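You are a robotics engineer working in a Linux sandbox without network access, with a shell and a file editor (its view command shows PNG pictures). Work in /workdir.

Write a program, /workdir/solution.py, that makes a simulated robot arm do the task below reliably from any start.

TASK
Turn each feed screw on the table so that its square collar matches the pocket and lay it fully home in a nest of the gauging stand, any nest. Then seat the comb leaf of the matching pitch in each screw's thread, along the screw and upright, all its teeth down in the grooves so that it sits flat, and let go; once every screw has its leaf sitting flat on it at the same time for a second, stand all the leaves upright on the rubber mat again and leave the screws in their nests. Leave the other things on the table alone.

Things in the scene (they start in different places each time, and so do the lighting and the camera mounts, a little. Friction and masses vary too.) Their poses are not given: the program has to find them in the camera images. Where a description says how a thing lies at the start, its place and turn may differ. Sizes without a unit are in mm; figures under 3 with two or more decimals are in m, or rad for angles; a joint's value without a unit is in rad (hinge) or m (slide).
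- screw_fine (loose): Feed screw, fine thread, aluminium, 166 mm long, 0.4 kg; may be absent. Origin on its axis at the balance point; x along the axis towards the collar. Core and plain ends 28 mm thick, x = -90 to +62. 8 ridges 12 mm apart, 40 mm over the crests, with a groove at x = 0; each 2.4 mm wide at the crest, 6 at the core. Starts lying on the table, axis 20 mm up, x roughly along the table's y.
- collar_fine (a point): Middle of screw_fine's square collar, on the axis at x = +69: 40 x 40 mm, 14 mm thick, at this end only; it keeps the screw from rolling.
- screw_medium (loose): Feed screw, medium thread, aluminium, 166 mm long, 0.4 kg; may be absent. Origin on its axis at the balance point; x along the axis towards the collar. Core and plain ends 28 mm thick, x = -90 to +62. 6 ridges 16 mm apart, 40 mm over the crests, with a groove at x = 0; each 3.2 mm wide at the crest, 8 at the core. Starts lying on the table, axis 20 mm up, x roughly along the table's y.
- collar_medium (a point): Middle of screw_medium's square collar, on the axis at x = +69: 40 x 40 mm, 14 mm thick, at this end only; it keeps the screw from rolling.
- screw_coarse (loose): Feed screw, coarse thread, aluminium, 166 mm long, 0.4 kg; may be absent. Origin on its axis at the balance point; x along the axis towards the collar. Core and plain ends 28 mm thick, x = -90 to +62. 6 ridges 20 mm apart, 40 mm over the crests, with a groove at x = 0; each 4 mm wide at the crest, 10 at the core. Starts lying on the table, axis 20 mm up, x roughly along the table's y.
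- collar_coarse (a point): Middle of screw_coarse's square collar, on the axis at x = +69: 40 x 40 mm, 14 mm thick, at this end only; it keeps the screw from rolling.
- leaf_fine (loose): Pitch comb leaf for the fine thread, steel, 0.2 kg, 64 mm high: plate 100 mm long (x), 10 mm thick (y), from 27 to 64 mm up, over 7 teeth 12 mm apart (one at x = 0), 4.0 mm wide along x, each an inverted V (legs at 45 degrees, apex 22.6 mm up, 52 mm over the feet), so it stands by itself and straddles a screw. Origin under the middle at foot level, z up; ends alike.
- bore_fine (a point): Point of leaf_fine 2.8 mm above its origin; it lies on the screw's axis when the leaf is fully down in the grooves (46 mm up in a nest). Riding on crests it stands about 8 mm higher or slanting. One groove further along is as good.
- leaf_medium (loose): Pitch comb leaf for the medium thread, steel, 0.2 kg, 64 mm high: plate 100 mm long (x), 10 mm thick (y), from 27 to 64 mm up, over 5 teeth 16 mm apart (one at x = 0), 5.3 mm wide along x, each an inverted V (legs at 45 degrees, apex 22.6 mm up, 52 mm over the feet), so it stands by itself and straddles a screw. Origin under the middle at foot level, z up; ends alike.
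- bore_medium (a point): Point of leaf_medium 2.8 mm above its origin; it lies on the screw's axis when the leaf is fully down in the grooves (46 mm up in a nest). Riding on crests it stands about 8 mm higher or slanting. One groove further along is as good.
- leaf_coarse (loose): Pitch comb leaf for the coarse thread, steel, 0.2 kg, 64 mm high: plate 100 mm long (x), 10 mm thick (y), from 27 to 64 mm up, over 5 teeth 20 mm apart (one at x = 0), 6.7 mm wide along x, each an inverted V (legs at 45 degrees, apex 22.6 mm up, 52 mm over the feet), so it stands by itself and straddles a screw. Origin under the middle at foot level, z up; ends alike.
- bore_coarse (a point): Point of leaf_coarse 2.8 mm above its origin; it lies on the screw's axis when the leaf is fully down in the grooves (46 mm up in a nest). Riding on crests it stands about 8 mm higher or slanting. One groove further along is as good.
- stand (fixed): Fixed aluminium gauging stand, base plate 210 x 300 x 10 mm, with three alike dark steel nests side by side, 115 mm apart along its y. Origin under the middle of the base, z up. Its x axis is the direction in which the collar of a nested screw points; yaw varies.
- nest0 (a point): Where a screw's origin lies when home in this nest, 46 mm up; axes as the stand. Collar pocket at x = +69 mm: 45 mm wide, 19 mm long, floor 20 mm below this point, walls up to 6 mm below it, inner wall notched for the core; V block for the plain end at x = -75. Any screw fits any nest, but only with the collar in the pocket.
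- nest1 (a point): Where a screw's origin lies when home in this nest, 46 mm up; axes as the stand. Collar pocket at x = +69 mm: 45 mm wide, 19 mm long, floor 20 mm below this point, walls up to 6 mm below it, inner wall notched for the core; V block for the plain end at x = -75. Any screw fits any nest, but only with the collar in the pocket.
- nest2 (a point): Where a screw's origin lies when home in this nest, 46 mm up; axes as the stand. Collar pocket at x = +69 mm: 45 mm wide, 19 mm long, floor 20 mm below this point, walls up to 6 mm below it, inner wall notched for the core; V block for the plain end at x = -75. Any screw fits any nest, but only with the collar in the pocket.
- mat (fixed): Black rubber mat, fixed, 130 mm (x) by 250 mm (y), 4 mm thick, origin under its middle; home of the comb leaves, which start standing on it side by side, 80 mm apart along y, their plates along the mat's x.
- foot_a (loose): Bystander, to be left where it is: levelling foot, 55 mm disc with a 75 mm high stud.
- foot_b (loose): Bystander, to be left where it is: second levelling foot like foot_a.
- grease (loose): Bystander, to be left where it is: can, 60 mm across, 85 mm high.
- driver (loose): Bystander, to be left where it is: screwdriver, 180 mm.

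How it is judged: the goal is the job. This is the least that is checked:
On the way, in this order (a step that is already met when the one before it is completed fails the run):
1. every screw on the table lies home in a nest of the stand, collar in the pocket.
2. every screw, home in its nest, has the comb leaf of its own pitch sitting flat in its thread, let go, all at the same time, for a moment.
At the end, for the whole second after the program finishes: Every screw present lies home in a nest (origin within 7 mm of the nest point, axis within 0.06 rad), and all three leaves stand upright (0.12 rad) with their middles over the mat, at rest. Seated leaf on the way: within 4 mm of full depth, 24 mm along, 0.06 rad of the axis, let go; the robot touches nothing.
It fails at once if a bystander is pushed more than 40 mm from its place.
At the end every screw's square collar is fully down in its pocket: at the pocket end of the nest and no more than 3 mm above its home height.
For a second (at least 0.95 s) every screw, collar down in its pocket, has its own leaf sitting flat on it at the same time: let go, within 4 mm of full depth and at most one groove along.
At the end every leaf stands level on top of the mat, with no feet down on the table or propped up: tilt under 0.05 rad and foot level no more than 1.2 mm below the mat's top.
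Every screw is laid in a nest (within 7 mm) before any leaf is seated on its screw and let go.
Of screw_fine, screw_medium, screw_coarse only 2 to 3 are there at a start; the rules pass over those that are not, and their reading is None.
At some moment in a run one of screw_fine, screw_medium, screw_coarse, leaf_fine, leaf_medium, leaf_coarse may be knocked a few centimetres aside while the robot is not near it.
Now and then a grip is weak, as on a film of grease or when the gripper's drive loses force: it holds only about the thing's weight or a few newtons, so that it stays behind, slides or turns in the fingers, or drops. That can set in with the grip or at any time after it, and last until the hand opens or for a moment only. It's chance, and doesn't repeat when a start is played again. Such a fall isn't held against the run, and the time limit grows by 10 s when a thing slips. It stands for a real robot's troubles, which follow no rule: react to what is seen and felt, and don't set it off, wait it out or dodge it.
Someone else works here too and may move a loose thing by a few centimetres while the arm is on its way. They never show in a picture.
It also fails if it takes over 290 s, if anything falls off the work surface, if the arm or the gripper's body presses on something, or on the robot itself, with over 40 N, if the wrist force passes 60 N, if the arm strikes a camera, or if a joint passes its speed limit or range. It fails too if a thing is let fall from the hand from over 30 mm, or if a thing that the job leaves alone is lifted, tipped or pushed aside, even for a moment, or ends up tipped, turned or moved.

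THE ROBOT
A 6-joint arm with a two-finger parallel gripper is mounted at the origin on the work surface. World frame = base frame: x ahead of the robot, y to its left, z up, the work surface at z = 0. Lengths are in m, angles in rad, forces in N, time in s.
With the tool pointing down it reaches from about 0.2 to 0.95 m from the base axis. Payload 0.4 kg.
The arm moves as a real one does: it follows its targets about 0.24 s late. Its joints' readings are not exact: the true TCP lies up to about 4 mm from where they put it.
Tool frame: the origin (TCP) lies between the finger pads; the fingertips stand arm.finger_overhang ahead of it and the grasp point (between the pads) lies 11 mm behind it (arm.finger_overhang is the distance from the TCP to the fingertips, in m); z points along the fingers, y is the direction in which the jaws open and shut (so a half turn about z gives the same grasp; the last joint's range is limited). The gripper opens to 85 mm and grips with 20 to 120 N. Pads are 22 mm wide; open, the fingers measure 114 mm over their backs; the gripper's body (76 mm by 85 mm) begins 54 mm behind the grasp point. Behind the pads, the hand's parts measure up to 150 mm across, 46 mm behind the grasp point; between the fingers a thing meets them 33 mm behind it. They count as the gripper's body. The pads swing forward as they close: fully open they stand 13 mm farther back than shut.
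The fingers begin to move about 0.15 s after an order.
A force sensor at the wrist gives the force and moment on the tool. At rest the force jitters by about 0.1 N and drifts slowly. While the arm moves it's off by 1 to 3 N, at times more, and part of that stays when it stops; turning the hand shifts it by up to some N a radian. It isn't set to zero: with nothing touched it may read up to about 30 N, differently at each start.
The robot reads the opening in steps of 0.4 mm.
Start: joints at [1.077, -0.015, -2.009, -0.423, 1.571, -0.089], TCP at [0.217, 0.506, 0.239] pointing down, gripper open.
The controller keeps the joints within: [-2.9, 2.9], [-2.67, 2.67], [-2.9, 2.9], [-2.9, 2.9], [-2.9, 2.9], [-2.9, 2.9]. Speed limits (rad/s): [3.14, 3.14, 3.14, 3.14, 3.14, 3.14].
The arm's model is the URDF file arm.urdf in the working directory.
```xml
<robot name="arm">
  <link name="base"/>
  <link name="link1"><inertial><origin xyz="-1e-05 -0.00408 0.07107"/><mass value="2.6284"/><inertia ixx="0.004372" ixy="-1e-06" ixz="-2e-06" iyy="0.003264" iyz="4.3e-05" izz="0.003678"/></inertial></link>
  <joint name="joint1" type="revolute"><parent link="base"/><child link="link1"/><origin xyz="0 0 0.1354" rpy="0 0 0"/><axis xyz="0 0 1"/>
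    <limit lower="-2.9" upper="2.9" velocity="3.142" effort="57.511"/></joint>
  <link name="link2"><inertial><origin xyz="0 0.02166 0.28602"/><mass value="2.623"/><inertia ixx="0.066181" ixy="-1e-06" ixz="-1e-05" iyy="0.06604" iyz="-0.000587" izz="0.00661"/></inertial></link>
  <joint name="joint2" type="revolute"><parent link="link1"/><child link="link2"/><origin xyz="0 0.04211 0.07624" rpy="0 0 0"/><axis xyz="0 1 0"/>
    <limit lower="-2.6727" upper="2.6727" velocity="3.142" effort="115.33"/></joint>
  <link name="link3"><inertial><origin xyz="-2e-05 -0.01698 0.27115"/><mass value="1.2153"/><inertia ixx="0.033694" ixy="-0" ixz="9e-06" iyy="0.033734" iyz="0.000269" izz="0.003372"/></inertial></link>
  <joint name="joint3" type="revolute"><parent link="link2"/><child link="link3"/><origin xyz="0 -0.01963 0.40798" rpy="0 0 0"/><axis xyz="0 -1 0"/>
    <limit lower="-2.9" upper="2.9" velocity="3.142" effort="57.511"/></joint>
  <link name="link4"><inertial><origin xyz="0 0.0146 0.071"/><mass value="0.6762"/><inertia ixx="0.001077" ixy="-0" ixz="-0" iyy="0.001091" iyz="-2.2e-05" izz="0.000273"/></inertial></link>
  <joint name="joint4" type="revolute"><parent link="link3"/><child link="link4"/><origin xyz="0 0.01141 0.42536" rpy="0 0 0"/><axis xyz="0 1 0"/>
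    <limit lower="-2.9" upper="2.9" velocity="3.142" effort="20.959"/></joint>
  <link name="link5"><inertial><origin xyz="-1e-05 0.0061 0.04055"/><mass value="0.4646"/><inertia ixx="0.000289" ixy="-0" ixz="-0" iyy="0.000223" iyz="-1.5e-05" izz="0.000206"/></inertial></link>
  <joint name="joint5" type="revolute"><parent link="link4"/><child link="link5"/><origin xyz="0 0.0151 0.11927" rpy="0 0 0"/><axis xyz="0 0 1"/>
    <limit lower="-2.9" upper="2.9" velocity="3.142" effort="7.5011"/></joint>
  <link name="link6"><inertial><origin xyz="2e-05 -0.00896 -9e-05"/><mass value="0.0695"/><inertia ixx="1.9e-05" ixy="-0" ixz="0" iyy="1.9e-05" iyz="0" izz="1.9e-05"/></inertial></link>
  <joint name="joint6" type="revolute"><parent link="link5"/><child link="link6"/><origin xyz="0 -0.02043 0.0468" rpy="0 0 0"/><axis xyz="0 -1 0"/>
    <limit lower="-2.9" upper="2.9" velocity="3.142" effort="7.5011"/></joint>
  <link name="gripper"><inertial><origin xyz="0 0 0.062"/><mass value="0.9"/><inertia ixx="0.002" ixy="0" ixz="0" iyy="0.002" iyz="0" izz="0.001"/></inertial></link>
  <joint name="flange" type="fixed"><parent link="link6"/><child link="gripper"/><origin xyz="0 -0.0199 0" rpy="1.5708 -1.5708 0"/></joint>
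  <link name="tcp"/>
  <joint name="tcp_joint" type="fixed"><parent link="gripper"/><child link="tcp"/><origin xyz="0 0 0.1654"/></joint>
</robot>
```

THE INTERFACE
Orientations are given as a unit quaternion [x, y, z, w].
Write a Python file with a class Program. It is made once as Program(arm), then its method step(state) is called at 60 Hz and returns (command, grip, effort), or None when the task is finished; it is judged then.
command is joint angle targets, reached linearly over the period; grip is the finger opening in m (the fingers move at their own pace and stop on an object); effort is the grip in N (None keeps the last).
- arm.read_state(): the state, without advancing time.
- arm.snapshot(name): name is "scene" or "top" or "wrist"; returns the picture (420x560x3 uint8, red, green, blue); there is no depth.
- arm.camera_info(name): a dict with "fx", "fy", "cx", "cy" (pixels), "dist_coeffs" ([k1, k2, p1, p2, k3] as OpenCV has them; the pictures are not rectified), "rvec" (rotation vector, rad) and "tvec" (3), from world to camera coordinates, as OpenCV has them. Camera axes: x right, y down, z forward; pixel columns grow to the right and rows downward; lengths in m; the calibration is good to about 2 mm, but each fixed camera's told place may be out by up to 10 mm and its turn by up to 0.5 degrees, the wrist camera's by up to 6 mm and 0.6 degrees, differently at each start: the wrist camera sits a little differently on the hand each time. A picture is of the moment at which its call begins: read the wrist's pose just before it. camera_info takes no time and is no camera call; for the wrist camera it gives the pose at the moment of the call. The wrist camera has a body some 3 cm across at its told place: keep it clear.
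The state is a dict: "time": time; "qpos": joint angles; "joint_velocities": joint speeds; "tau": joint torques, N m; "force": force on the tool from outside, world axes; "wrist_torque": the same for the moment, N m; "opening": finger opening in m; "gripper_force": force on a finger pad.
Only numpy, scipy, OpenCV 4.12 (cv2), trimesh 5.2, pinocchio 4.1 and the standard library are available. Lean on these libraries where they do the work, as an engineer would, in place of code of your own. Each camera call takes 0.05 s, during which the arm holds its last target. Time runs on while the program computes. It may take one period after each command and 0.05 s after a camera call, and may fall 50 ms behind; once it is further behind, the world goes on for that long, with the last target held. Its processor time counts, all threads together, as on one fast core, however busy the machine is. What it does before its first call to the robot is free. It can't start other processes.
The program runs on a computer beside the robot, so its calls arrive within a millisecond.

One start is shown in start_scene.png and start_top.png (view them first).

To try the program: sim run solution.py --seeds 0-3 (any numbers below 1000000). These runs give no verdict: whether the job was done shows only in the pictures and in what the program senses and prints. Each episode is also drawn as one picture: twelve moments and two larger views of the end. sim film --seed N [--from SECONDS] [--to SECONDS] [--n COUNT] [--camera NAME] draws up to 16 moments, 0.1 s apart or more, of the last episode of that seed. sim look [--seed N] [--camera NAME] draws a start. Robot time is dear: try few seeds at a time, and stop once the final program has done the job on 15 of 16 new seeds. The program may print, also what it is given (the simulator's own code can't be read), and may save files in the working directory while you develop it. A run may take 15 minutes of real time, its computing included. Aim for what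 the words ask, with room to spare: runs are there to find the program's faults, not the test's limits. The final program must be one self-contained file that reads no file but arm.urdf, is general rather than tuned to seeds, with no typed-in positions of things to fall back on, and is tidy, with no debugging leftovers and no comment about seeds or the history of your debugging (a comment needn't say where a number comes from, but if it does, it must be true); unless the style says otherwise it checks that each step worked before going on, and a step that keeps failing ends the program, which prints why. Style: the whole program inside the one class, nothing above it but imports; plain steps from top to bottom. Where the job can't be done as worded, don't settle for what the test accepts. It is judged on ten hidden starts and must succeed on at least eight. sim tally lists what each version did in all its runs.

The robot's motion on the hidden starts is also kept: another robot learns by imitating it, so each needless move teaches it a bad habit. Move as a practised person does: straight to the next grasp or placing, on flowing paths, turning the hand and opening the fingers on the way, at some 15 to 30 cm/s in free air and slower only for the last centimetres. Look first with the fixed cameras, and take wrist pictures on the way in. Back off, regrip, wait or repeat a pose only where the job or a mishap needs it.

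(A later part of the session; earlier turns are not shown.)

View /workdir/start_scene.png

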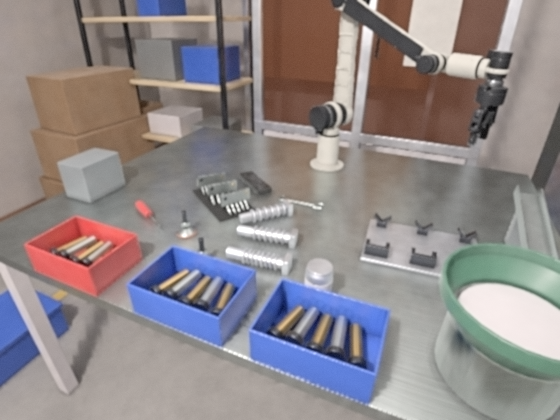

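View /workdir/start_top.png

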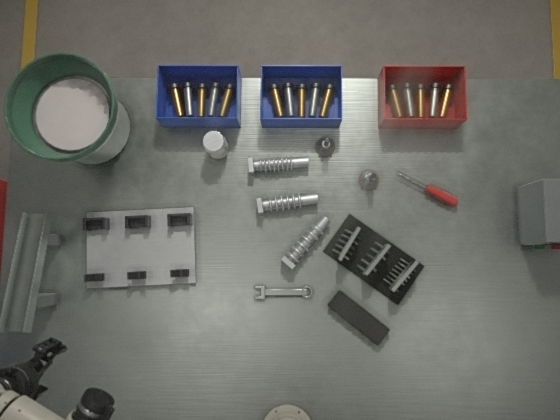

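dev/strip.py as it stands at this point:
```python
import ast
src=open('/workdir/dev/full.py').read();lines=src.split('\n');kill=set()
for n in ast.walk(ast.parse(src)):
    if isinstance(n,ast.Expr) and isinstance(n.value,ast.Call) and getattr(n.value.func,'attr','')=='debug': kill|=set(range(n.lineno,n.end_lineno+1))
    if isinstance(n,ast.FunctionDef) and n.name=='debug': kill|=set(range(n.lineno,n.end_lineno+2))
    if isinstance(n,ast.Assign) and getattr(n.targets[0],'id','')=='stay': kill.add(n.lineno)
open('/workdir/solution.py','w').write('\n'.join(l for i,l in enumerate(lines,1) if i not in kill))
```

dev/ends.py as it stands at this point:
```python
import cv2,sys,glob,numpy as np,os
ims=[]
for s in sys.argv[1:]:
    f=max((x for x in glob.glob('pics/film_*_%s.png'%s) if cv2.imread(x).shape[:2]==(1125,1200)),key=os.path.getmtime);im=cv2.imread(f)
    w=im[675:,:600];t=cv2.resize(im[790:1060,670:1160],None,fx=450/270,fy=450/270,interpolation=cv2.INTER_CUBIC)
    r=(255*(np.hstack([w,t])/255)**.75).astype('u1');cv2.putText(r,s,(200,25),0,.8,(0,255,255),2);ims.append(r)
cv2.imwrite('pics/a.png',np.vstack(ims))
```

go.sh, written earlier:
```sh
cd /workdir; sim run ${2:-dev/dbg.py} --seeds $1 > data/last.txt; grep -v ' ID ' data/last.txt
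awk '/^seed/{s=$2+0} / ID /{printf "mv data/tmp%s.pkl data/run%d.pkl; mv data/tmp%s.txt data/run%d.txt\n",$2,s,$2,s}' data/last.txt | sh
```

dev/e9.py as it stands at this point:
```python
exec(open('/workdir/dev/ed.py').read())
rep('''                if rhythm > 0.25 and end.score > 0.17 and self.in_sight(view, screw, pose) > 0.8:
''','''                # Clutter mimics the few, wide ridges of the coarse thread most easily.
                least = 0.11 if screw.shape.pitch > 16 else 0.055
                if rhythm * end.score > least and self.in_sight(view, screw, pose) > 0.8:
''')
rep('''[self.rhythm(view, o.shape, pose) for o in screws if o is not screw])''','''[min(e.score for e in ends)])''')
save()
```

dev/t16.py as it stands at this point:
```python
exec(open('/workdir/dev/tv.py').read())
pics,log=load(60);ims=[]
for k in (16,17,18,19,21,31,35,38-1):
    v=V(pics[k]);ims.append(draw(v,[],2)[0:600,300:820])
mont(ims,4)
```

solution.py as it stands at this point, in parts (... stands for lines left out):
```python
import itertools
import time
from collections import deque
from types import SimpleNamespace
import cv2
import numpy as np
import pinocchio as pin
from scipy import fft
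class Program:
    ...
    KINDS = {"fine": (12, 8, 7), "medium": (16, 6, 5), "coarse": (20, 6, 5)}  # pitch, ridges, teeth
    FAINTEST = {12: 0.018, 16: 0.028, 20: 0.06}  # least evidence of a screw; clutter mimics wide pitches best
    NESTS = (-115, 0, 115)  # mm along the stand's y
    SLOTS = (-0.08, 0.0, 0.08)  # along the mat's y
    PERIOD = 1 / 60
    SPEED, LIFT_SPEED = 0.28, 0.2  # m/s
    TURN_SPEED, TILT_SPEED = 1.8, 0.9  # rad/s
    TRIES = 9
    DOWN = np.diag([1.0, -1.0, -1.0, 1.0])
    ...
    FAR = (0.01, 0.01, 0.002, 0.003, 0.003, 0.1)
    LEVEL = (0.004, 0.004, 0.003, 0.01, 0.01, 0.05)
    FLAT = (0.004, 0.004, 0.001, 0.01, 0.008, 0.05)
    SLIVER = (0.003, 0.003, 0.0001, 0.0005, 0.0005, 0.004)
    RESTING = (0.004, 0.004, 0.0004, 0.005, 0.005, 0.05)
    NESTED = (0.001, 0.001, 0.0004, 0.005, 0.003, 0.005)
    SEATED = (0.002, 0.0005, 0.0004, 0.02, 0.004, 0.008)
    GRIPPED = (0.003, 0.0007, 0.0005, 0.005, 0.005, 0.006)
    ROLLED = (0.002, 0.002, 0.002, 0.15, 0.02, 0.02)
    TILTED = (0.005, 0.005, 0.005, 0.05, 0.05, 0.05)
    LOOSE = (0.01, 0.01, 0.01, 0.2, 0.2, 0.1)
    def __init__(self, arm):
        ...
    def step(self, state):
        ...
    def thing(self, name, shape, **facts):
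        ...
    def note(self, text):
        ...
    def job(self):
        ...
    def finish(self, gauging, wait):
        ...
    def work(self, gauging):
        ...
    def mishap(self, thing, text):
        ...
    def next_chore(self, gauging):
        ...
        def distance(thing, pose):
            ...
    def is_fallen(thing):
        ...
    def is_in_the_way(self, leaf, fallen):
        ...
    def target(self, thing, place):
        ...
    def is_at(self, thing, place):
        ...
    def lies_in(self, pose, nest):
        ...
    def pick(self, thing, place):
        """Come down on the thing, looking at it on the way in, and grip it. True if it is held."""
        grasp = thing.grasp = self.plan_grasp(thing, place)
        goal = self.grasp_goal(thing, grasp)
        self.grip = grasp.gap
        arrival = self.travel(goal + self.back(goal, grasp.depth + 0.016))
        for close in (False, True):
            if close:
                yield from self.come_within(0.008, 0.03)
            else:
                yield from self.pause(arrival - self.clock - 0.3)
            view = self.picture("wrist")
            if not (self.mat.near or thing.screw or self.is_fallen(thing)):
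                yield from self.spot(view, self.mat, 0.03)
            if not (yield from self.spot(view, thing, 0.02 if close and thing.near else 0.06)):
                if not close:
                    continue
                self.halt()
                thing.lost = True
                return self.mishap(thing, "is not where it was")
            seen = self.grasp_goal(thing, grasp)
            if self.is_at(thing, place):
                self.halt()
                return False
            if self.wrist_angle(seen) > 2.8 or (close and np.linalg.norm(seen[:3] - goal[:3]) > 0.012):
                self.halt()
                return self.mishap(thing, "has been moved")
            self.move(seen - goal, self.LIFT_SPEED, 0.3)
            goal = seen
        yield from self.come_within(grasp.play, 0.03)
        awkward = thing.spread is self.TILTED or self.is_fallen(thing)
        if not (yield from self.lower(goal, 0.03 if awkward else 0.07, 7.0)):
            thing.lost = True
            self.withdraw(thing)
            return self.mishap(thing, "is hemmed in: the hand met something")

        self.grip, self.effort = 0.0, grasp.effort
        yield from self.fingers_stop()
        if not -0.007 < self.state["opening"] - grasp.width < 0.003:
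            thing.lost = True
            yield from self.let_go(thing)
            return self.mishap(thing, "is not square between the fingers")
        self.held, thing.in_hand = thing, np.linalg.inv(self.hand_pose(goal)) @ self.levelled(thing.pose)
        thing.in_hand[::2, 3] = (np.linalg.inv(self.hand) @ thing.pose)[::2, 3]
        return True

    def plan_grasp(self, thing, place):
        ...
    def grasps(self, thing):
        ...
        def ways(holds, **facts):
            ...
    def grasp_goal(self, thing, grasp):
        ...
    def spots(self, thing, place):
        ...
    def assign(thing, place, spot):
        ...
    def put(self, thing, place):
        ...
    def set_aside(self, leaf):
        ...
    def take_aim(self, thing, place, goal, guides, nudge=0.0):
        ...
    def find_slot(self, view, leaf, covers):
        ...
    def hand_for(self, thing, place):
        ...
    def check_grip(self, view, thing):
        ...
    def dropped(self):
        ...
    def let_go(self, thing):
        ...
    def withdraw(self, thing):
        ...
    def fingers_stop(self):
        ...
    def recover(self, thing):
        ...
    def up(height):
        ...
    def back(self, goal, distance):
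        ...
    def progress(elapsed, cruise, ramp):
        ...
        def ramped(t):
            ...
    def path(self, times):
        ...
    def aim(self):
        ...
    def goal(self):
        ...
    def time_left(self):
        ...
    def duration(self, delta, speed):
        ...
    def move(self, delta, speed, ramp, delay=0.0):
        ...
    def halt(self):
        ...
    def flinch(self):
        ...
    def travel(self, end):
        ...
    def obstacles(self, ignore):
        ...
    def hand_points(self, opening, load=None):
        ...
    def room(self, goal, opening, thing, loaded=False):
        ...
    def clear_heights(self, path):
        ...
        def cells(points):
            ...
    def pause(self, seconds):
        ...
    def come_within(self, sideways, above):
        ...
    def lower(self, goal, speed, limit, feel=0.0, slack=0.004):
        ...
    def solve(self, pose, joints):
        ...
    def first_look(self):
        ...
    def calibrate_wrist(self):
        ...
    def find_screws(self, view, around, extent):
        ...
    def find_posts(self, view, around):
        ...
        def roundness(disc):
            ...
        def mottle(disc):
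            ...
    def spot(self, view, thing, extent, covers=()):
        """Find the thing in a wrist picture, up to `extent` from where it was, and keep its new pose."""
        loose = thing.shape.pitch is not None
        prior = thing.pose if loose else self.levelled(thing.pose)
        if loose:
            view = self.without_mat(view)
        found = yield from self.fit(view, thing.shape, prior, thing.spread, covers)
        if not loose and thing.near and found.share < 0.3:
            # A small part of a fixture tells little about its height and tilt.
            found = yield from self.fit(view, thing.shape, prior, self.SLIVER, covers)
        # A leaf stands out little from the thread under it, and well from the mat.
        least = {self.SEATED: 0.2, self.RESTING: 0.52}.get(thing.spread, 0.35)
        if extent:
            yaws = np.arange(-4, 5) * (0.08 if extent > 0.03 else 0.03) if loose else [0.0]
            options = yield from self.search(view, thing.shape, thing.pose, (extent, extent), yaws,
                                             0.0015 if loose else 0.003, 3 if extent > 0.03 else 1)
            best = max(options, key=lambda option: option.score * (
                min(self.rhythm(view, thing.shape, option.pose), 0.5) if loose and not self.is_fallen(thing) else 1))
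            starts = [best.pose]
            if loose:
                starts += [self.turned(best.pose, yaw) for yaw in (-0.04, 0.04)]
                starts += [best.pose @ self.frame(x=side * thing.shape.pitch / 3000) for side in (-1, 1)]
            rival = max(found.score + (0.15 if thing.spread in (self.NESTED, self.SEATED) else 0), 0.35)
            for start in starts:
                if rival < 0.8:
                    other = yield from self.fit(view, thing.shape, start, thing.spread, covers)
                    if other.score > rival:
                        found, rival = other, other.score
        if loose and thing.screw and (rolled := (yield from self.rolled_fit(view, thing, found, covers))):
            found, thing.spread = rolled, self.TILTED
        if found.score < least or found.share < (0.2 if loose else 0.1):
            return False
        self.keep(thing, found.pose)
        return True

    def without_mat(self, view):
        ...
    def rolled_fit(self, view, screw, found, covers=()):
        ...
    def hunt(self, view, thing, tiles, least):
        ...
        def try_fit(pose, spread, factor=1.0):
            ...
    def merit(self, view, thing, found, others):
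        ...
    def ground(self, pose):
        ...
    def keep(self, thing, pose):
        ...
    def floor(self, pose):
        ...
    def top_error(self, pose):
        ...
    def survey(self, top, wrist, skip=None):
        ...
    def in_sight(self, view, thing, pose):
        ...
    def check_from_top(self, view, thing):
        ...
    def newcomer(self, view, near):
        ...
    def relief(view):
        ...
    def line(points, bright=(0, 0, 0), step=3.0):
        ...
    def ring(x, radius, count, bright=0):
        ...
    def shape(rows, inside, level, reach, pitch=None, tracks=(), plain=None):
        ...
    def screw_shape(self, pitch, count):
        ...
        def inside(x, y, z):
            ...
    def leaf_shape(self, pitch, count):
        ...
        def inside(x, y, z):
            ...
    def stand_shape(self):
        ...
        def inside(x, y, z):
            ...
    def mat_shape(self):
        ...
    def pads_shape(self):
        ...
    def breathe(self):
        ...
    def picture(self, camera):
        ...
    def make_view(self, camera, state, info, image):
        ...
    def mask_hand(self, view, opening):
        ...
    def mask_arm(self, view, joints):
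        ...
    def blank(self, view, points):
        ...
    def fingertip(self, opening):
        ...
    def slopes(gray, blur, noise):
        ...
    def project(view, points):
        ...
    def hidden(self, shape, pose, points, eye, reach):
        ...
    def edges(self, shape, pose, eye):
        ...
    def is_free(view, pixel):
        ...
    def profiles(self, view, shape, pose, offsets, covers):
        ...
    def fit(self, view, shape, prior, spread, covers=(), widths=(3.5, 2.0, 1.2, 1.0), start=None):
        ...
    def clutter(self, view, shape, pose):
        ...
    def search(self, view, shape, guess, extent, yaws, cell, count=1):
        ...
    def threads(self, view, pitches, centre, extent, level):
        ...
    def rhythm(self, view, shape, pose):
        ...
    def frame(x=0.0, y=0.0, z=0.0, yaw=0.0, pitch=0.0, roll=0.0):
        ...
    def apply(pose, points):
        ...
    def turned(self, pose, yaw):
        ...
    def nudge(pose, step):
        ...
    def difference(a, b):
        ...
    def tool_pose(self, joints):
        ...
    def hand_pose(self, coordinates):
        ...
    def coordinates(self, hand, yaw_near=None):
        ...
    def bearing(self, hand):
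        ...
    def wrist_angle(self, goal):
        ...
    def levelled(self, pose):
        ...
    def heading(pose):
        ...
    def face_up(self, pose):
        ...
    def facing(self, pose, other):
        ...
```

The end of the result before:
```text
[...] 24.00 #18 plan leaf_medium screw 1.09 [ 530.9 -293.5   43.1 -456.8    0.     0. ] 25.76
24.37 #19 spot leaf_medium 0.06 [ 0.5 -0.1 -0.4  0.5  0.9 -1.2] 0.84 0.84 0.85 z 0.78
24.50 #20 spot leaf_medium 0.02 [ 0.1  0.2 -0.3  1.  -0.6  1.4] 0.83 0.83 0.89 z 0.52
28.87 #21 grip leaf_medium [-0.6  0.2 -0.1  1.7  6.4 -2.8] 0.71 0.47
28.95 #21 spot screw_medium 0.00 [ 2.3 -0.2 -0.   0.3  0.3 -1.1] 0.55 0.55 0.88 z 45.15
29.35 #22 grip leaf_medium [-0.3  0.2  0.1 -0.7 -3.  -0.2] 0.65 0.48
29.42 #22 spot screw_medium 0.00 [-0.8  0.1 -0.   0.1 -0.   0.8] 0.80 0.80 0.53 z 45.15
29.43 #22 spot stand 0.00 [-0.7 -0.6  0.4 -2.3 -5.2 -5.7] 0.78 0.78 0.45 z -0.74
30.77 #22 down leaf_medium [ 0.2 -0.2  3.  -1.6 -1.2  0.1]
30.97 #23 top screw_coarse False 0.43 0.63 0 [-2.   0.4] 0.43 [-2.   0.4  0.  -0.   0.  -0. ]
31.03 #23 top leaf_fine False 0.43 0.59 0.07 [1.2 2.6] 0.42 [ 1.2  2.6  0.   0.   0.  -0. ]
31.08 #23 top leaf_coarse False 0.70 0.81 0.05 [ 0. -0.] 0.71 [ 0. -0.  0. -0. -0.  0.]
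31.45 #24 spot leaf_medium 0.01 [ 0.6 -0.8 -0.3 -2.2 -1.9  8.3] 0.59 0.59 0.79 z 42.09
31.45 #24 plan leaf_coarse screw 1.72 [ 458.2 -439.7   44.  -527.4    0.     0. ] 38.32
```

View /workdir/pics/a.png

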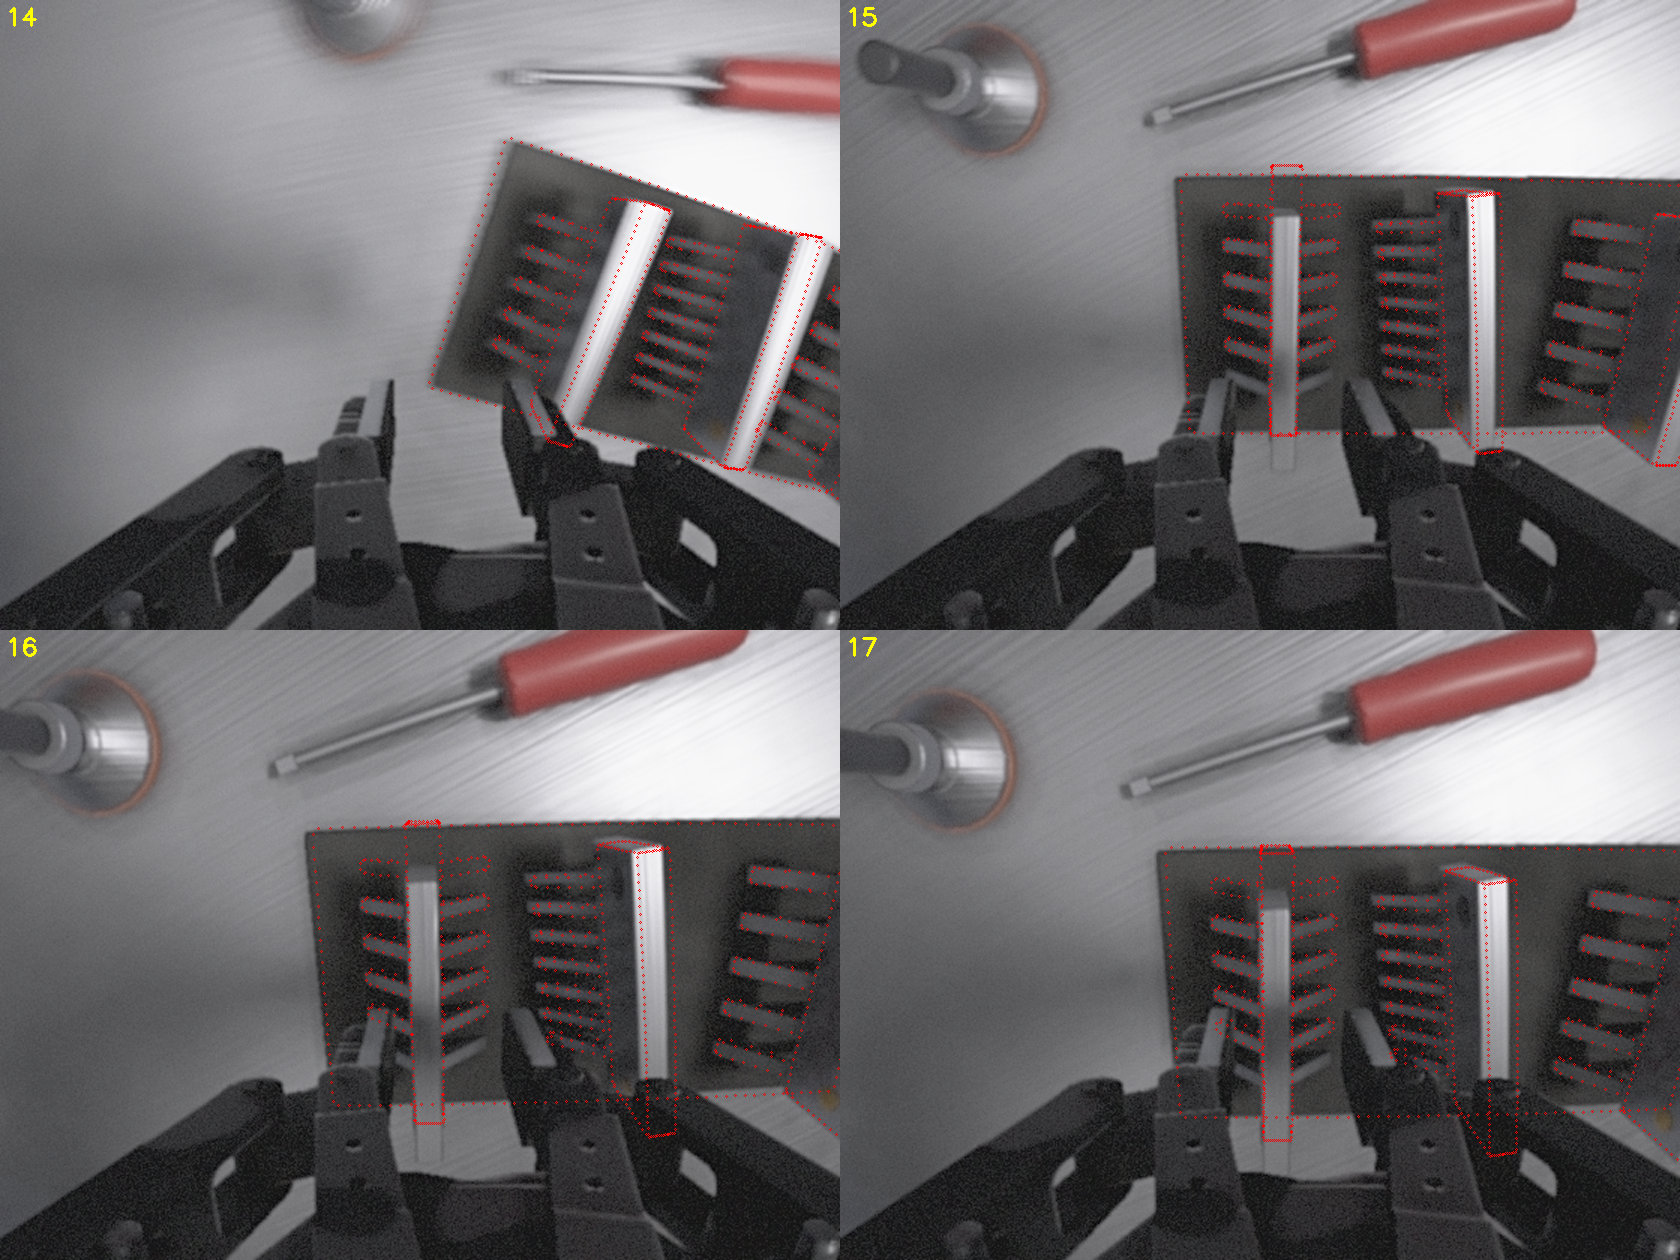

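```bash
cd /workdir && cat > dev/e19.py <<'E'
exec(open('/workdir/dev/ed.py').read())
rep('''                starts += [best.pose @ self.frame(x=side * thing.shape.pitch / 3000) for side in (-1, 1)]
''','''                starts += [best.pose @ self.frame(x=step * thing.shape.pitch / 3000) for step in (-3, 3, -1, 1)]
''')
rep('''            if not (self.mat.near or thing.screw or self.is_fallen(thing)):
''','''            if first_at_mat:
''')
rep('''        for close in (False, True):
''','''        first_at_mat = not (self.mat.near or thing.screw or self.is_fallen(thing))
        for close in (False, True):
''')
save()
E
python3 dev/e19.py; python3 dev/strip.py; cat > dev/t24.py <<'E'
exec(open('/workdir/dev/tv.py').read())
pics,log=load(60);P.debug=lambda *a:print(*a)
P.screws=[s for s in P.screws if pics[15]['poses'].get(s.name) is not None]
for t in T.values(): t.pose=t.from_top=pics[15]['poses'].get(t.name);t.near=True
t=T['leaf_medium'];t.spread=P.RESTING;v=V(pics[15])
run(P.spot(v,P.mat,.03));run(P.spot(v,t,.02))
E
python3 dev/t24.py; sim run solution.py --seeds 400-403; python3 dev/ends.py 400 401 402 403
```

View /workdir/pics/a.png

```text
spot mat 0.03 [-1.23 -2.61 -1.76 -1.43  0.98 15.68] 1.0191362190868691 1.0191362190868691 0.6907894736842105 z -3.8092249470779738
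spot leaf_medium 0.02 [-0.1  -5.56 -0.22  3.53  3.52 22.22] 0.7664479588541209 0.2368215443822382 0.9912790697674418 z 1.8112029397156137
seed 400: ran (56.67 s, 0.1 s of it while the program computed)
  peaks (forces smoothed over 0.04 s; joint_speed as a share of its limit): {'wrist_N': 14.32, 'joint_speed': 0.62}
  printed:
    0.8 s: found screw_fine, screw_coarse
    38.3 s: every screw has its leaf sitting flat on it
    55.4 s: done: the screws are in their nests and the leaves stand on the mat
seed 401: ran (81.73 s, 0.1 s of it while the program computed)
  peaks (forces smoothed over 0.04 s; joint_speed as a share of its limit): {'wrist_N': 9.89, 'joint_speed': 0.7}; upsets: ['screw_fine was moved 19 mm at 2.7 s']
  printed:
    0.8 s: found screw_fine, screw_medium, screw_coarse
    14.8 s: screw_coarse has shifted in the fingers
    54.8 s: every screw has its leaf sitting flat on it
    80.4 s: done: the screws are in their nests and the leaves stand on the mat
seed 402: ran (89.97 s, 0.1 s of it while the program computed)
  peaks (forces smoothed over 0.04 s; joint_speed as a share of its limit): {'wrist_N': 10.71, 'joint_speed': 0.62}; upsets: ['screw_fine was moved 20 mm at 2.7 s']
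  printed:
    0.8 s: found screw_fine, screw_medium, screw_coarse
    9.0 s: screw_fine has been moved
    21.7 s: screw_medium slipped out of the fingers
    61.0 s: every screw has its leaf sitting flat on it
    88.7 s: done: the screws are in their nests and the leaves stand on the mat
seed 403: ran (63.08 s, 0.45 s of it while the program computed)
  peaks (forces smoothed over 0.04 s; joint_speed as a share of its limit): {'wrist_N': 10.27, 'joint_speed': 0.46}; upsets: ['screw_fine was moved 28 mm at 2.8 s', 'screw_coarse knocked at 9.2 s']
  printed:
    1.0 s: found screw_fine, screw_coarse
    5.8 s: screw_fine slipped out of the fingers
    12.3 s: screw_coarse has left its place
    45.1 s: every screw has its leaf sitting flat on it
    61.8 s: done: the screws are in their nests and the leaves stand on the mat
seed 400 drawn, picture: /workdir/pics/film_173_400.png
seed 401 drawn, picture: /workdir/pics/film_173_401.png
seed 402 drawn, picture: /workdir/pics/film_173_402.png
seed 403 drawn, picture: /workdir/pics/film_173_403.png
4 run
```

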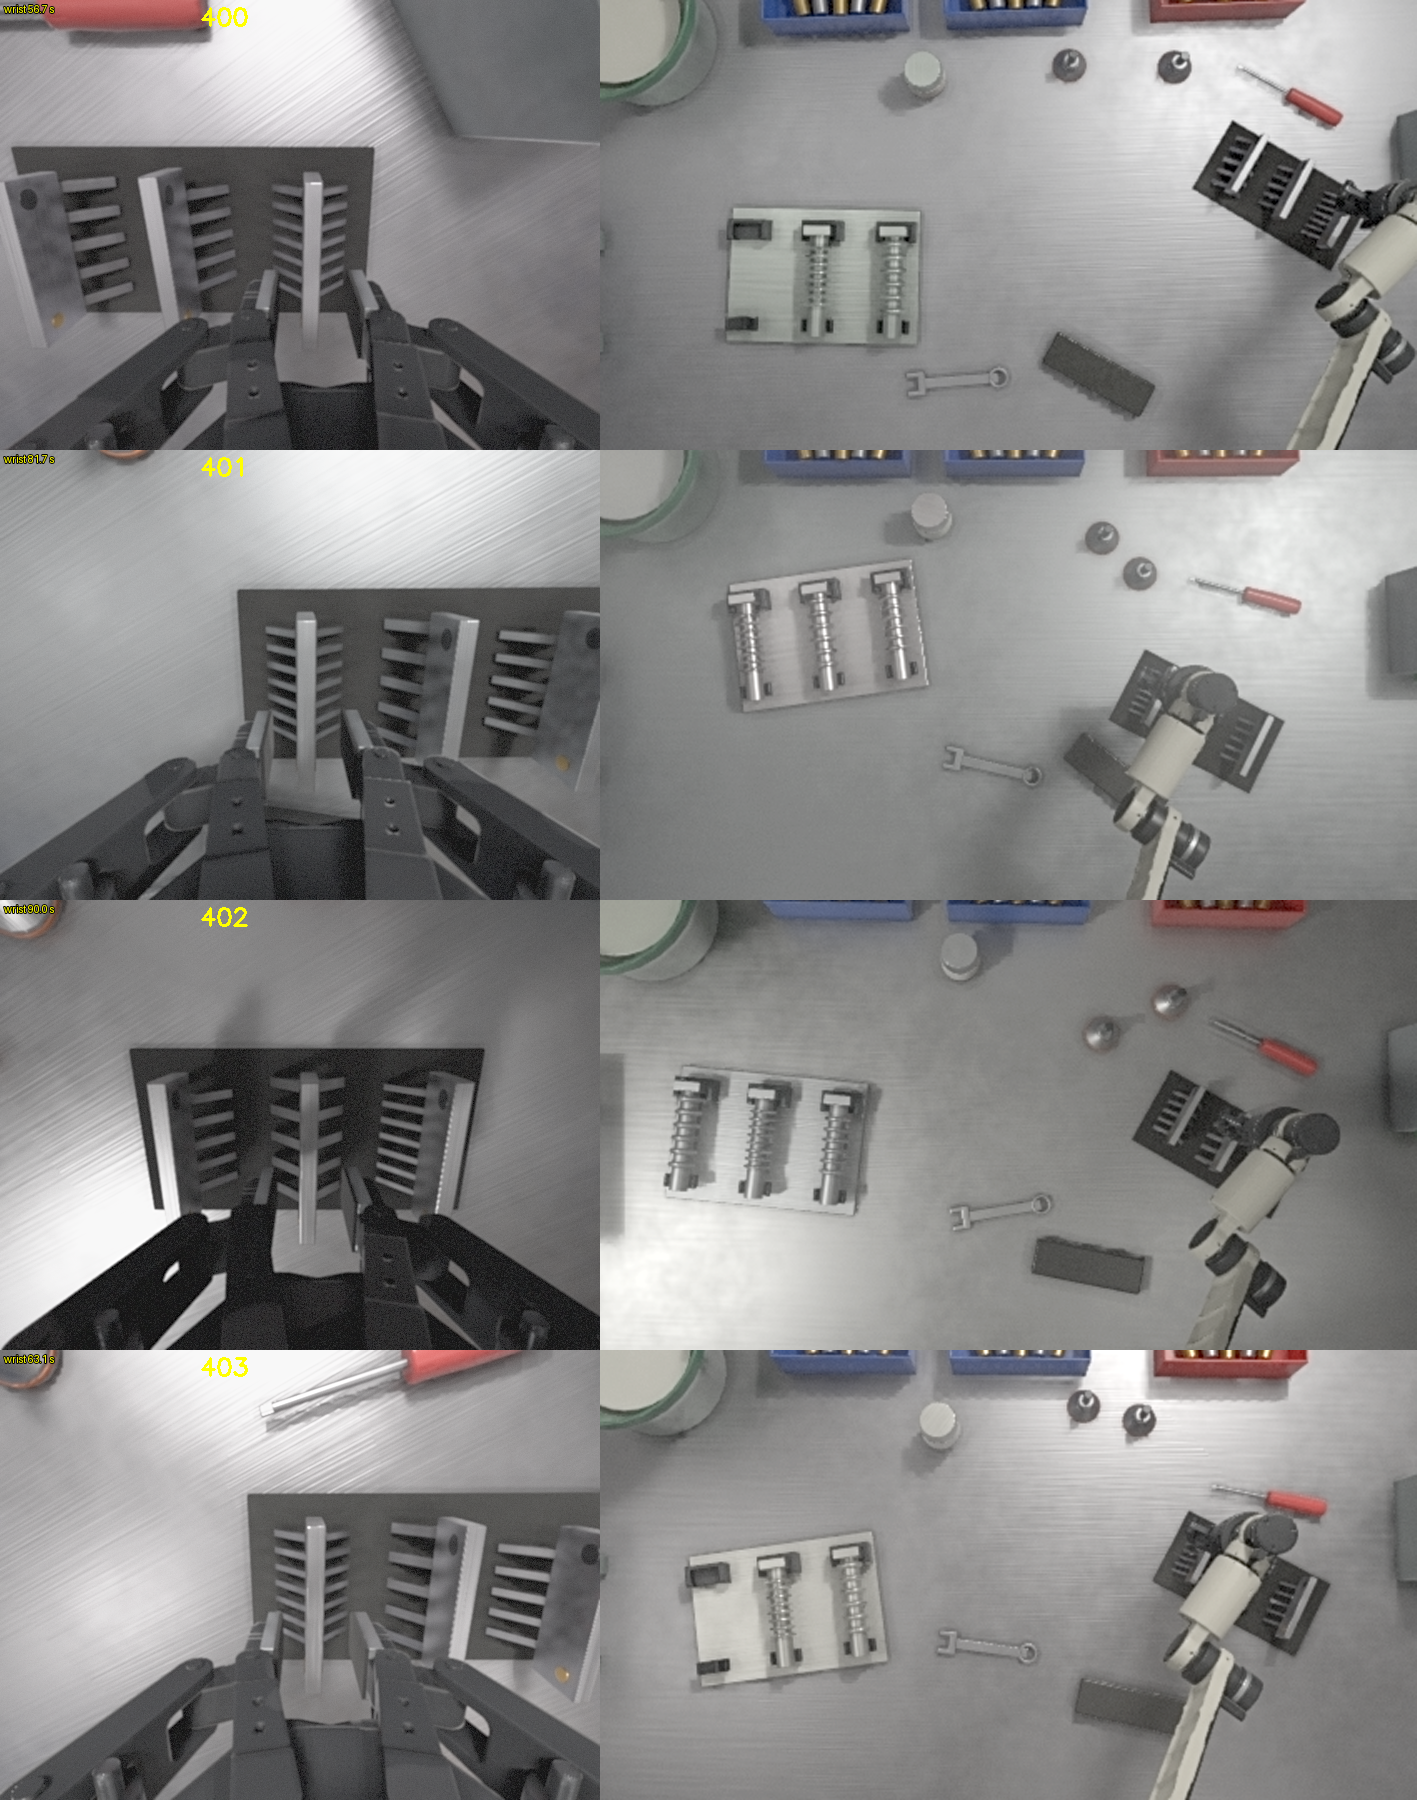

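```bash
cd /workdir && md5sum solution.py; sim run solution.py --seeds 404-407; python3 dev/ends.py 404 405 406 407
```

View /workdir/pics/a.png

```text
275762bea1c69c0cd0bbf2f5de803b45  solution.py
seed 404: ran (55.33 s, 0.3 s of it while the program computed)
  peaks (forces smoothed over 0.04 s; joint_speed as a share of its limit): {'wrist_N': 11.34, 'joint_speed': 0.23}; upsets: ['screw_medium was moved 27 mm at 2.7 s']
  printed:
    0.9 s: found screw_medium, screw_coarse
    37.2 s: every screw has its leaf sitting flat on it
    54.0 s: done: the screws are in their nests and the leaves stand on the mat
seed 405: ran (104.92 s, 5.24 s of it while the program computed)
  peaks (forces smoothed over 0.04 s; joint_speed as a share of its limit): {'wrist_N': 14.27, 'joint_speed': 0.31}; upsets: ['leaf_medium knocked at 59.0 s']
  printed:
    0.8 s: found screw_medium, screw_fine, screw_coarse
    8.3 s: screw_coarse does not go down: lifting it to aim again
    9.9 s: screw_coarse does not go down: lifting it to aim again
    12.2 s: screw_coarse did not end up in its place
    13.6 s: screw_coarse has been moved
    16.2 s: screw_coarse is hemmed in: the hand met something
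    27.7 s: screw_coarse has been set straight
    44.4 s: screw_fine did not end up in its place
    52.8 s: screw_fine has been set straight
    59.1 s: screw_fine did not end up in its place
    67.5 s: leaf_medium has been moved
    67.5 s: screw_fine has been set straight
    74.0 s: screw_fine did not end up in its place
    82.3 s: screw_fine has been set straight
    88.9 s: screw_fine did not end up in its place
    97.2 s: screw_fine has been set straight
    103.6 s: screw_fine did not end up in its place
    Stopped: screw_fine could not be brought to its place in 9 tries
seed 406: ran (87.59 s, 0.61 s of it while the program computed)
  peaks (forces smoothed over 0.04 s; joint_speed as a share of its limit): {'wrist_N': 10.57, 'joint_speed': 0.73}; upsets: ['leaf_coarse knocked at 23.9 s']
  printed:
    1.1 s: found screw_fine, screw_medium, screw_coarse
    6.2 s: screw_fine slipped out of the fingers
    29.7 s: leaf_coarse has been moved
    60.0 s: every screw has its leaf sitting flat on it
    86.3 s: done: the screws are in their nests and the leaves stand on the mat
seed 407: ran (58.05 s, 0.27 s of it while the program computed)
  peaks (forces smoothed over 0.04 s; joint_speed as a share of its limit): {'wrist_N': 11.61, 'joint_speed': 0.72}; upsets: ['leaf_fine knocked at 45.9 s']
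  printed:
    0.7 s: found screw_medium, screw_coarse
    35.7 s: every screw has its leaf sitting flat on it
    56.8 s: done: the screws are in their nests and the leaves stand on the mat
seed 404 drawn, picture: /workdir/pics/film_177_404.png
seed 405 drawn, picture: /workdir/pics/film_177_405.png
seed 406 drawn, picture: /workdir/pics/film_177_406.png
seed 407 drawn, picture: /workdir/pics/film_177_407.png
4 run
```

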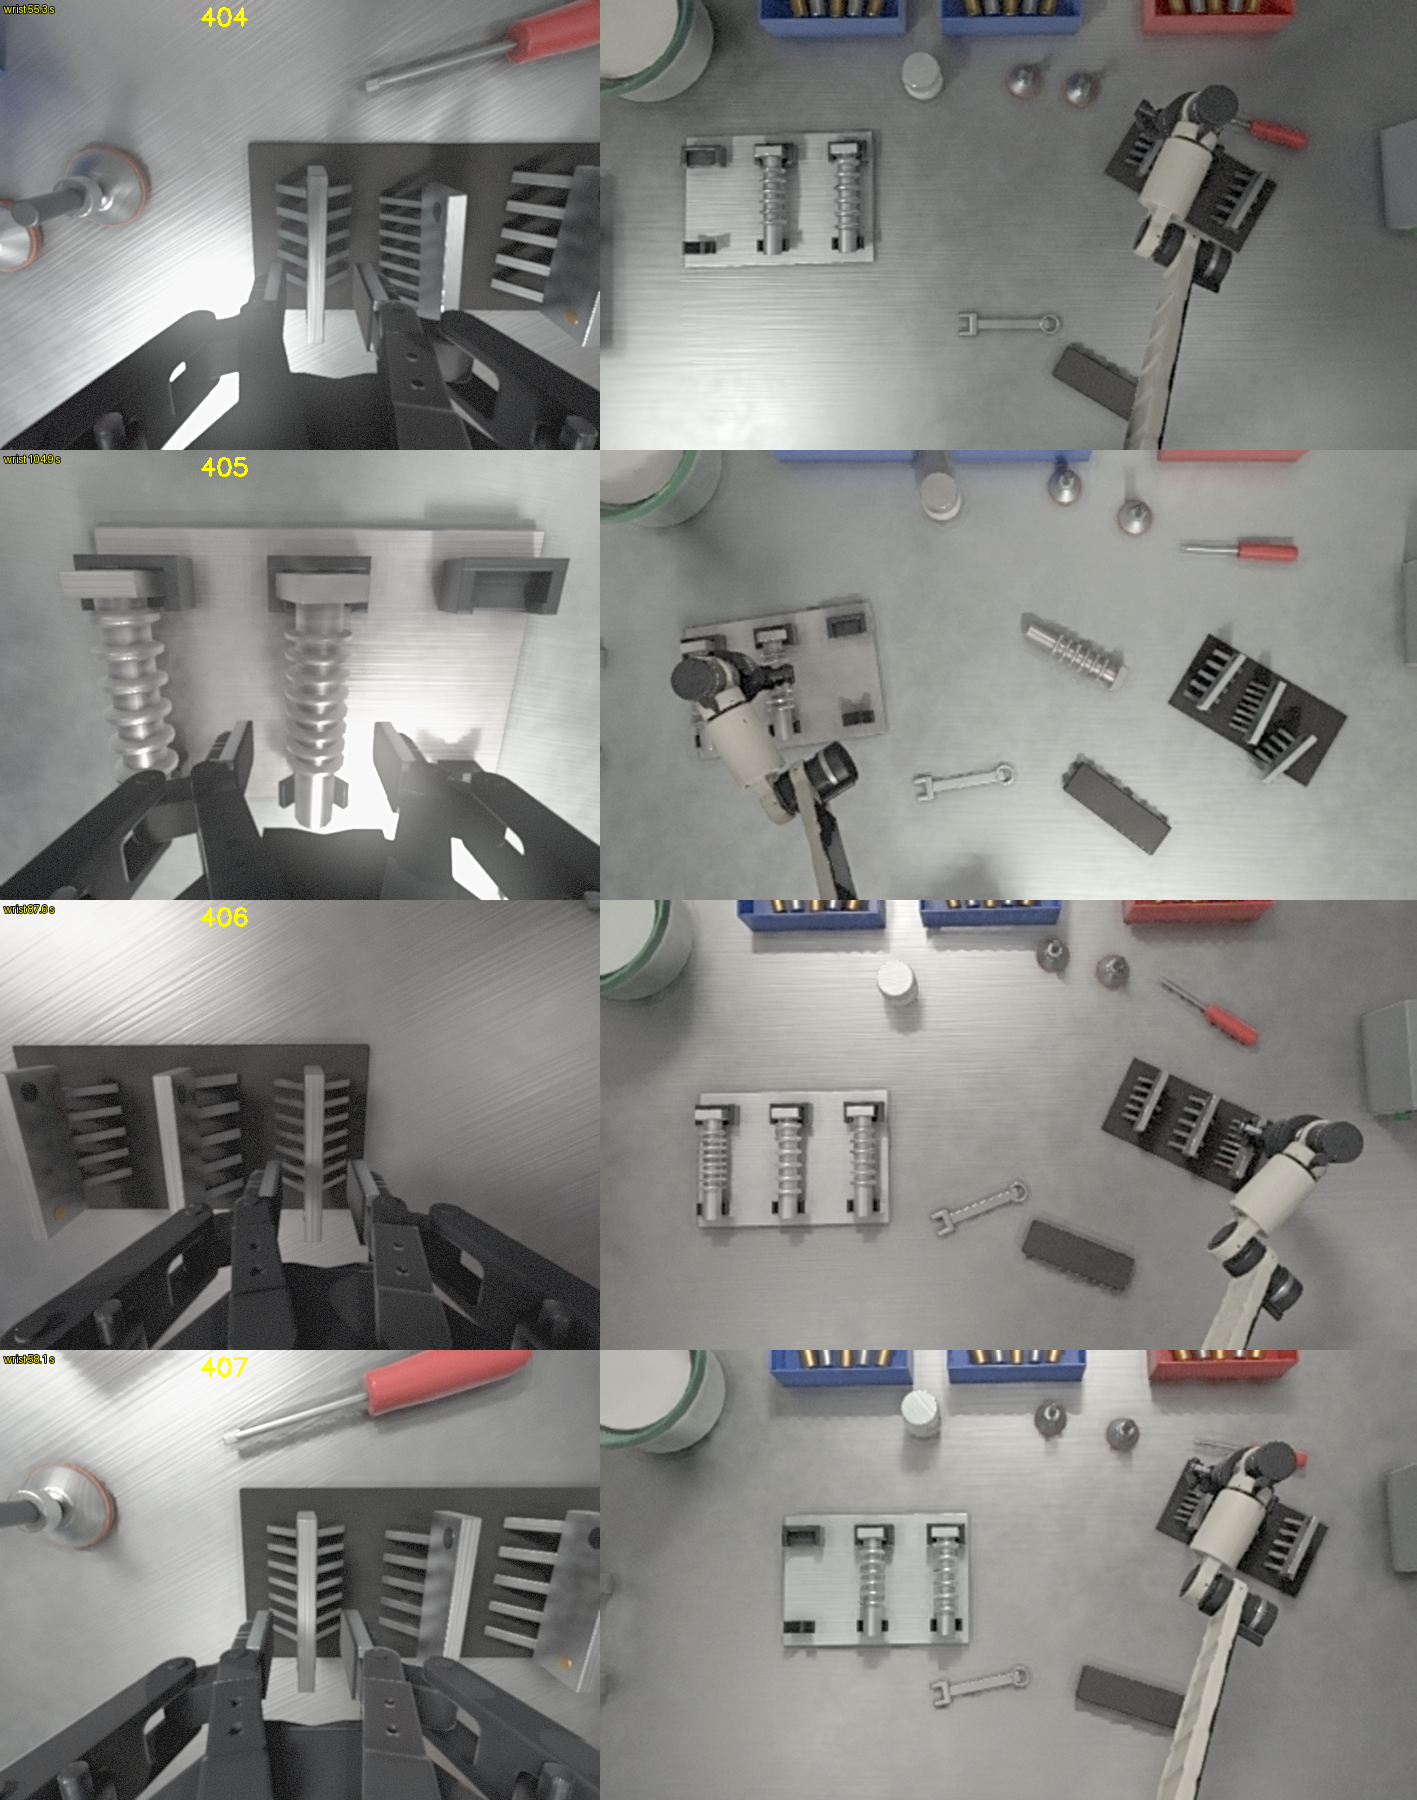

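```bash
cd /workdir && sed -i 's/>38/>48/' dev/short.py; sh dev/go.sh 405 dev/short.py; grep -v ' hunt \|top leaf' data/run405.txt | cut -c1-170
```

```text
seed 405: ran (49.32 s, 3.63 s of it while the program computed)
  peaks (forces smoothed over 0.04 s; joint_speed as a share of its limit): {'wrist_N': 28.21, 'joint_speed': 0.28}
  printed:
    0.9 s: found screw_medium, screw_fine, screw_coarse
    8.9 s: screw_coarse does not go down: lifting it to aim again
    10.4 s: screw_coarse does not go down: lifting it to aim again
    12.7 s: screw_coarse did not end up in its place
    15.8 s: the hand ran into something
    16.8 s: screw_coarse has shifted in the fingers
    18.9 s: screw_coarse does not go down: lifting it to aim again
    22.0 s: screw_coarse did not end up in its place
    33.4 s: screw_coarse has been set straight
    38.8 s: screw_coarse has shifted in the fingers
    41.6 s: screw_coarse did not end up in its place
    Stopped: enough
seed 405 drawn, picture: /workdir/pics/film_178_405.png
1 run
0.62 #0 screw? screw_fine [646.5 -61.7] 0.08 1.00
0.65 #0 screw? screw_fine [ 673.5 -322.8] 0.00 1.00
0.68 #0 screw? screw_medium [ 499.4 -132.8] 0.17 1.00
0.72 #0 screw? screw_medium [ 660.5 -317.4] 0.01 1.00
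0.75 #0 screw? screw_coarse [418.2  30.1] 0.18 1.00
0.78 #0 screw? screw_coarse [ 692.5 -314.6] 0.01 1.00
0.85 #0 screw? screw_coarse [ 212.5 -266.3] 0.01 1.00
0.95 #1 pads [ 1.3  3.3 -2.5 -1.1 -2.9  1.3] 0.95
0.95 #1 ** found screw_medium, screw_fine, screw_coarse
0.95 #1 plan screw_coarse nest 2.94 [ 418.2   30.1   17.  -537.9    0.     0. ] 55.36
3.32 #2 spot screw_coarse 0.06 [-2.9 11.  -3.4  2.2  5.8  9.4] 0.40 0.39 1.00 z 16.61
4.00 #3 spot screw_coarse 0.02 [-1.  -1.1  1.6 -1.   0.8 37.6] 0.57 0.57 0.91 z 18.19
7.12 #4 grip screw_coarse [ 0.5 -0.3  0.3  1.7  2.  -3.4] 0.59 0.68
7.25 #4 spot stand 0.03 [ 6.  21.7  0.3  6.5 -0.8 -4.8] 0.73 0.35 0.59 z 0.26
7.75 #5 grip screw_coarse [ 0.2  0.3  0.4 -0.1 -0.3 -0. ] 0.74 0.67
7.83 #5 spot stand 0.00 [-1.5  1.4  0.6 -0.8  1.8 -1.1] 0.74 0.74 0.31 z 0.89
8.88 #5 ** screw_coarse does not go down: lifting it to aim again
9.30 #6 grip screw_coarse [ 0.  -0.   0.3  0.8 -1.1 -1.8] 0.77 0.67
9.37 #6 spot stand 0.00 [-0.1 -0.2  0.  -5.7 -0.7  0.4] 0.61 0.61 0.29 z 0.90
10.42 #6 ** screw_coarse does not go down: lifting it to aim again
10.82 #7 grip screw_coarse [-0.   0.1  0.1  0.6 -0.4 -0.7] 0.78 0.67
10.88 #7 spot stand 0.00 [ 0.2  0.   0.  -0.   0.  -3.3] 0.79 0.79 0.29 z 0.92
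11.85 #7 down screw_coarse [-2.4  1.9 12.   2.3 -1.3  2.7]
12.07 #8 top screw_medium False 0.29 0.72 0 [-0.1  4.5] 0.30 [-0.1  4.5  0.   0.  -0.   0. ]
12.13 #8 top screw_fine False 0.25 0.35 0 [-0.  0.]
12.63 #9 spot screw_coarse 0.01 [  0.2  -1.   -4.6 108.3 -40.8 -12.6] 0.45 0.39 0.83 z 54.27
12.73 #9 ** screw_coarse did not end up in its place
12.73 #9 plan screw_coarse nest 0.76 [446.6 466.   51.3 138.  -41.3   0. ] 37.11
13.37 #10 spot screw_coarse 0.06 [ -0.6   0.1  -1.3 -44.2  26.7  -0.8] 0.49 0.49 0.96 z 52.97
13.82 #11 spot screw_coarse 0.02 [-0.5  0.2 -0.7 40.4 -1.3  2.9] 0.53 0.53 0.94 z 52.30
15.80 #11 ** the hand ran into something
16.37 #12 grip screw_coarse [ 1.6 -1.  -0.2  1.  -2.8  3.6] 0.39 0.69
16.78 #12 slid? [  3.5  -0.1  -1.4   3.9 -92.4  17. ] 0.54 0.55
16.78 #12 ** screw_coarse has shifted in the fingers
16.92 #12 spot stand 0.00 [-0.2  0.4  2.5  2.7  4.3 -3.2] 0.75 0.75 0.33 z 3.40
17.13 #13 grip screw_coarse [ 0.  -0.4  0.1  2.  -1.7  1.9] 0.52 0.71
17.35 #13 spot stand 0.00 [-0.8 -2.4  0.  -2.7 -4.2  2.2] 0.72 0.72 0.27 z 3.40
18.87 #13 ** screw_coarse does not go down: lifting it to aim again
19.28 #14 grip screw_coarse [-0.6 -0.  -0.2  1.  -1.8  1.8] 0.44 0.71
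19.43 #14 slid? [-1.2  0.2 -1.1  5.1  7.  -8.5] 0.47 0.55
19.47 #14 rolled [ -1.4   0.2  -1.7 386.6  41.4   0.6] 0.70 0.44
19.48 #14 spot stand 0.00 [ 0.7  0.7  6.1 -0.7 11.2  0.9] 0.56 0.56 0.30 z 9.51
21.17 #14 down screw_coarse [ 2.   0.2  3.8 51.6 -4.3 -2.4]
21.38 #15 top screw_medium False 0.29 0.73 0 [-0.1  4.5] 0.29 [-0.1  4.5  0.   0.  -0.   0. ]
21.45 #15 top screw_fine False 0.25 0.35 0 [-0.  0.] 0.25 [-0.  0.  0.  0. -0. -0.]
21.95 #16 spot screw_coarse 0.01 [ 1.5  3.  -0.1 -4.7  1.2  1.5] 0.33 0.33 0.84 z 55.32
22.03 #16 ** screw_coarse did not end up in its place
24.03 #17 hunted [ 451.   454.2   49.7  110.4  -60.2 -820.6] 0.76 1.00 0.66 (0.01, 0.01, 0.01, 0.2, 0.2, 0.1)
24.03 #17 plan screw_coarse table 2.43 [451.2 454.2  46.7 110.4 -60.2  -0. ] 25.23
26.28 #18 spot screw_coarse 0.06 [  0.6   0.3   0.2 -19.2  -3.3   3.8] 0.69 0.68 1.00 z 50.06
26.70 #19 spot screw_coarse 0.02 [ -0.   -0.3  -1.  -48.2  -1.4  -1.2] 0.68 0.68 0.99 z 49.08
30.80 #20 grip screw_coarse [ 0.2  0.   0.4  8.2  0.5 -4.7] 0.66 0.69
32.93 #20 down screw_coarse [  0.    0.   -3.9 241.1   1.    0.3]
33.15 #21 top screw_medium False 0.28 0.80 0 [-0.1  4.5] 0.28 [-0.2 13.4  0.   0.  -0.   0. ]
33.23 #21 top screw_fine False 0.27 0.55 0 [-0.  0.] 0.27 [-0.  0.  0.  0. -0. -0.]
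33.43 #21 ** screw_coarse has been set straight
33.43 #21 plan screw_coarse nest 0.73 [418.2  30.1  26.8   0.   -0.    0. ] 55.58
34.45 #22 spot screw_coarse 0.06 [ 1.2  0.8 -1.1 -4.4  2.5 84.8] 0.31 0.31 0.95 z 28.75
34.88 #23 spot screw_coarse 0.02 [ 0.9  1.2 -2.8 -0.7  5.2 78.3] 0.37 0.37 0.94 z 27.01
38.35 #24 grip screw_coarse [  0.4  -0.8  -0.2   1.1   0.5 -10.2] 0.31 0.67
38.80 #24 slid? [  0.2  -0.9  -8.3   7.  -17.5 -32.2] 0.56 0.57
38.80 #24 ** screw_coarse has shifted in the fingers
38.95 #24 spot stand 0.00 [-0.  -1.9 -0.8 -8.1 -0.4 -4. ] 0.74 0.74 0.47 z 8.74
38.95 #25 grip screw_coarse [ 0.3  0.5  0.4 -0.  -4.1 -7.3] 0.65 0.73
39.18 #25 spot stand 0.00 [ -0.1  -1.5  -0.    8.9 -10.8   4.9] 0.81 0.81 0.29 z 8.73
40.68 #25 down screw_coarse [ 0.4  0.4  3.1  1.5 -1.6 -0.4]
40.92 #26 top screw_medium False 0.29 0.66 0 [-0.1  4.5] 0.29 [-0.1  4.5  0.   0.  -0.   0. ]
41.00 #26 top screw_fine False 0.25 0.36 0 [-0.  0.] 0.26 [-0.  0.  0.  0. -0. -0.]
41.43 #27 spot screw_coarse 0.01 [ 0.1 -4.2 -0.2  0.3 -0.4 -5.2] 0.42 0.42 0.85 z 54.54
41.57 #27 rolled [  0.3   0.   -4.2 374.6 -35.1  -8.9] 0.64 0.42
41.57 #27 ** screw_coarse did not end up in its place
41.57 #27 plan screw_coarse table 2.43 [450.2 456.6  47.3 130.6 -33.    0. ] 25.38
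43.88 #28 spot screw_coarse 0.06 [  0.2  -0.7  -0.9   3.2 -13.6   6.2] 0.65 0.65 1.00 z 49.20
44.25 #29 spot screw_coarse 0.02 [-0.  -0.1 -0.5 -5.8 -5.1  2. ] 0.68 0.67 0.98 z 48.66
```

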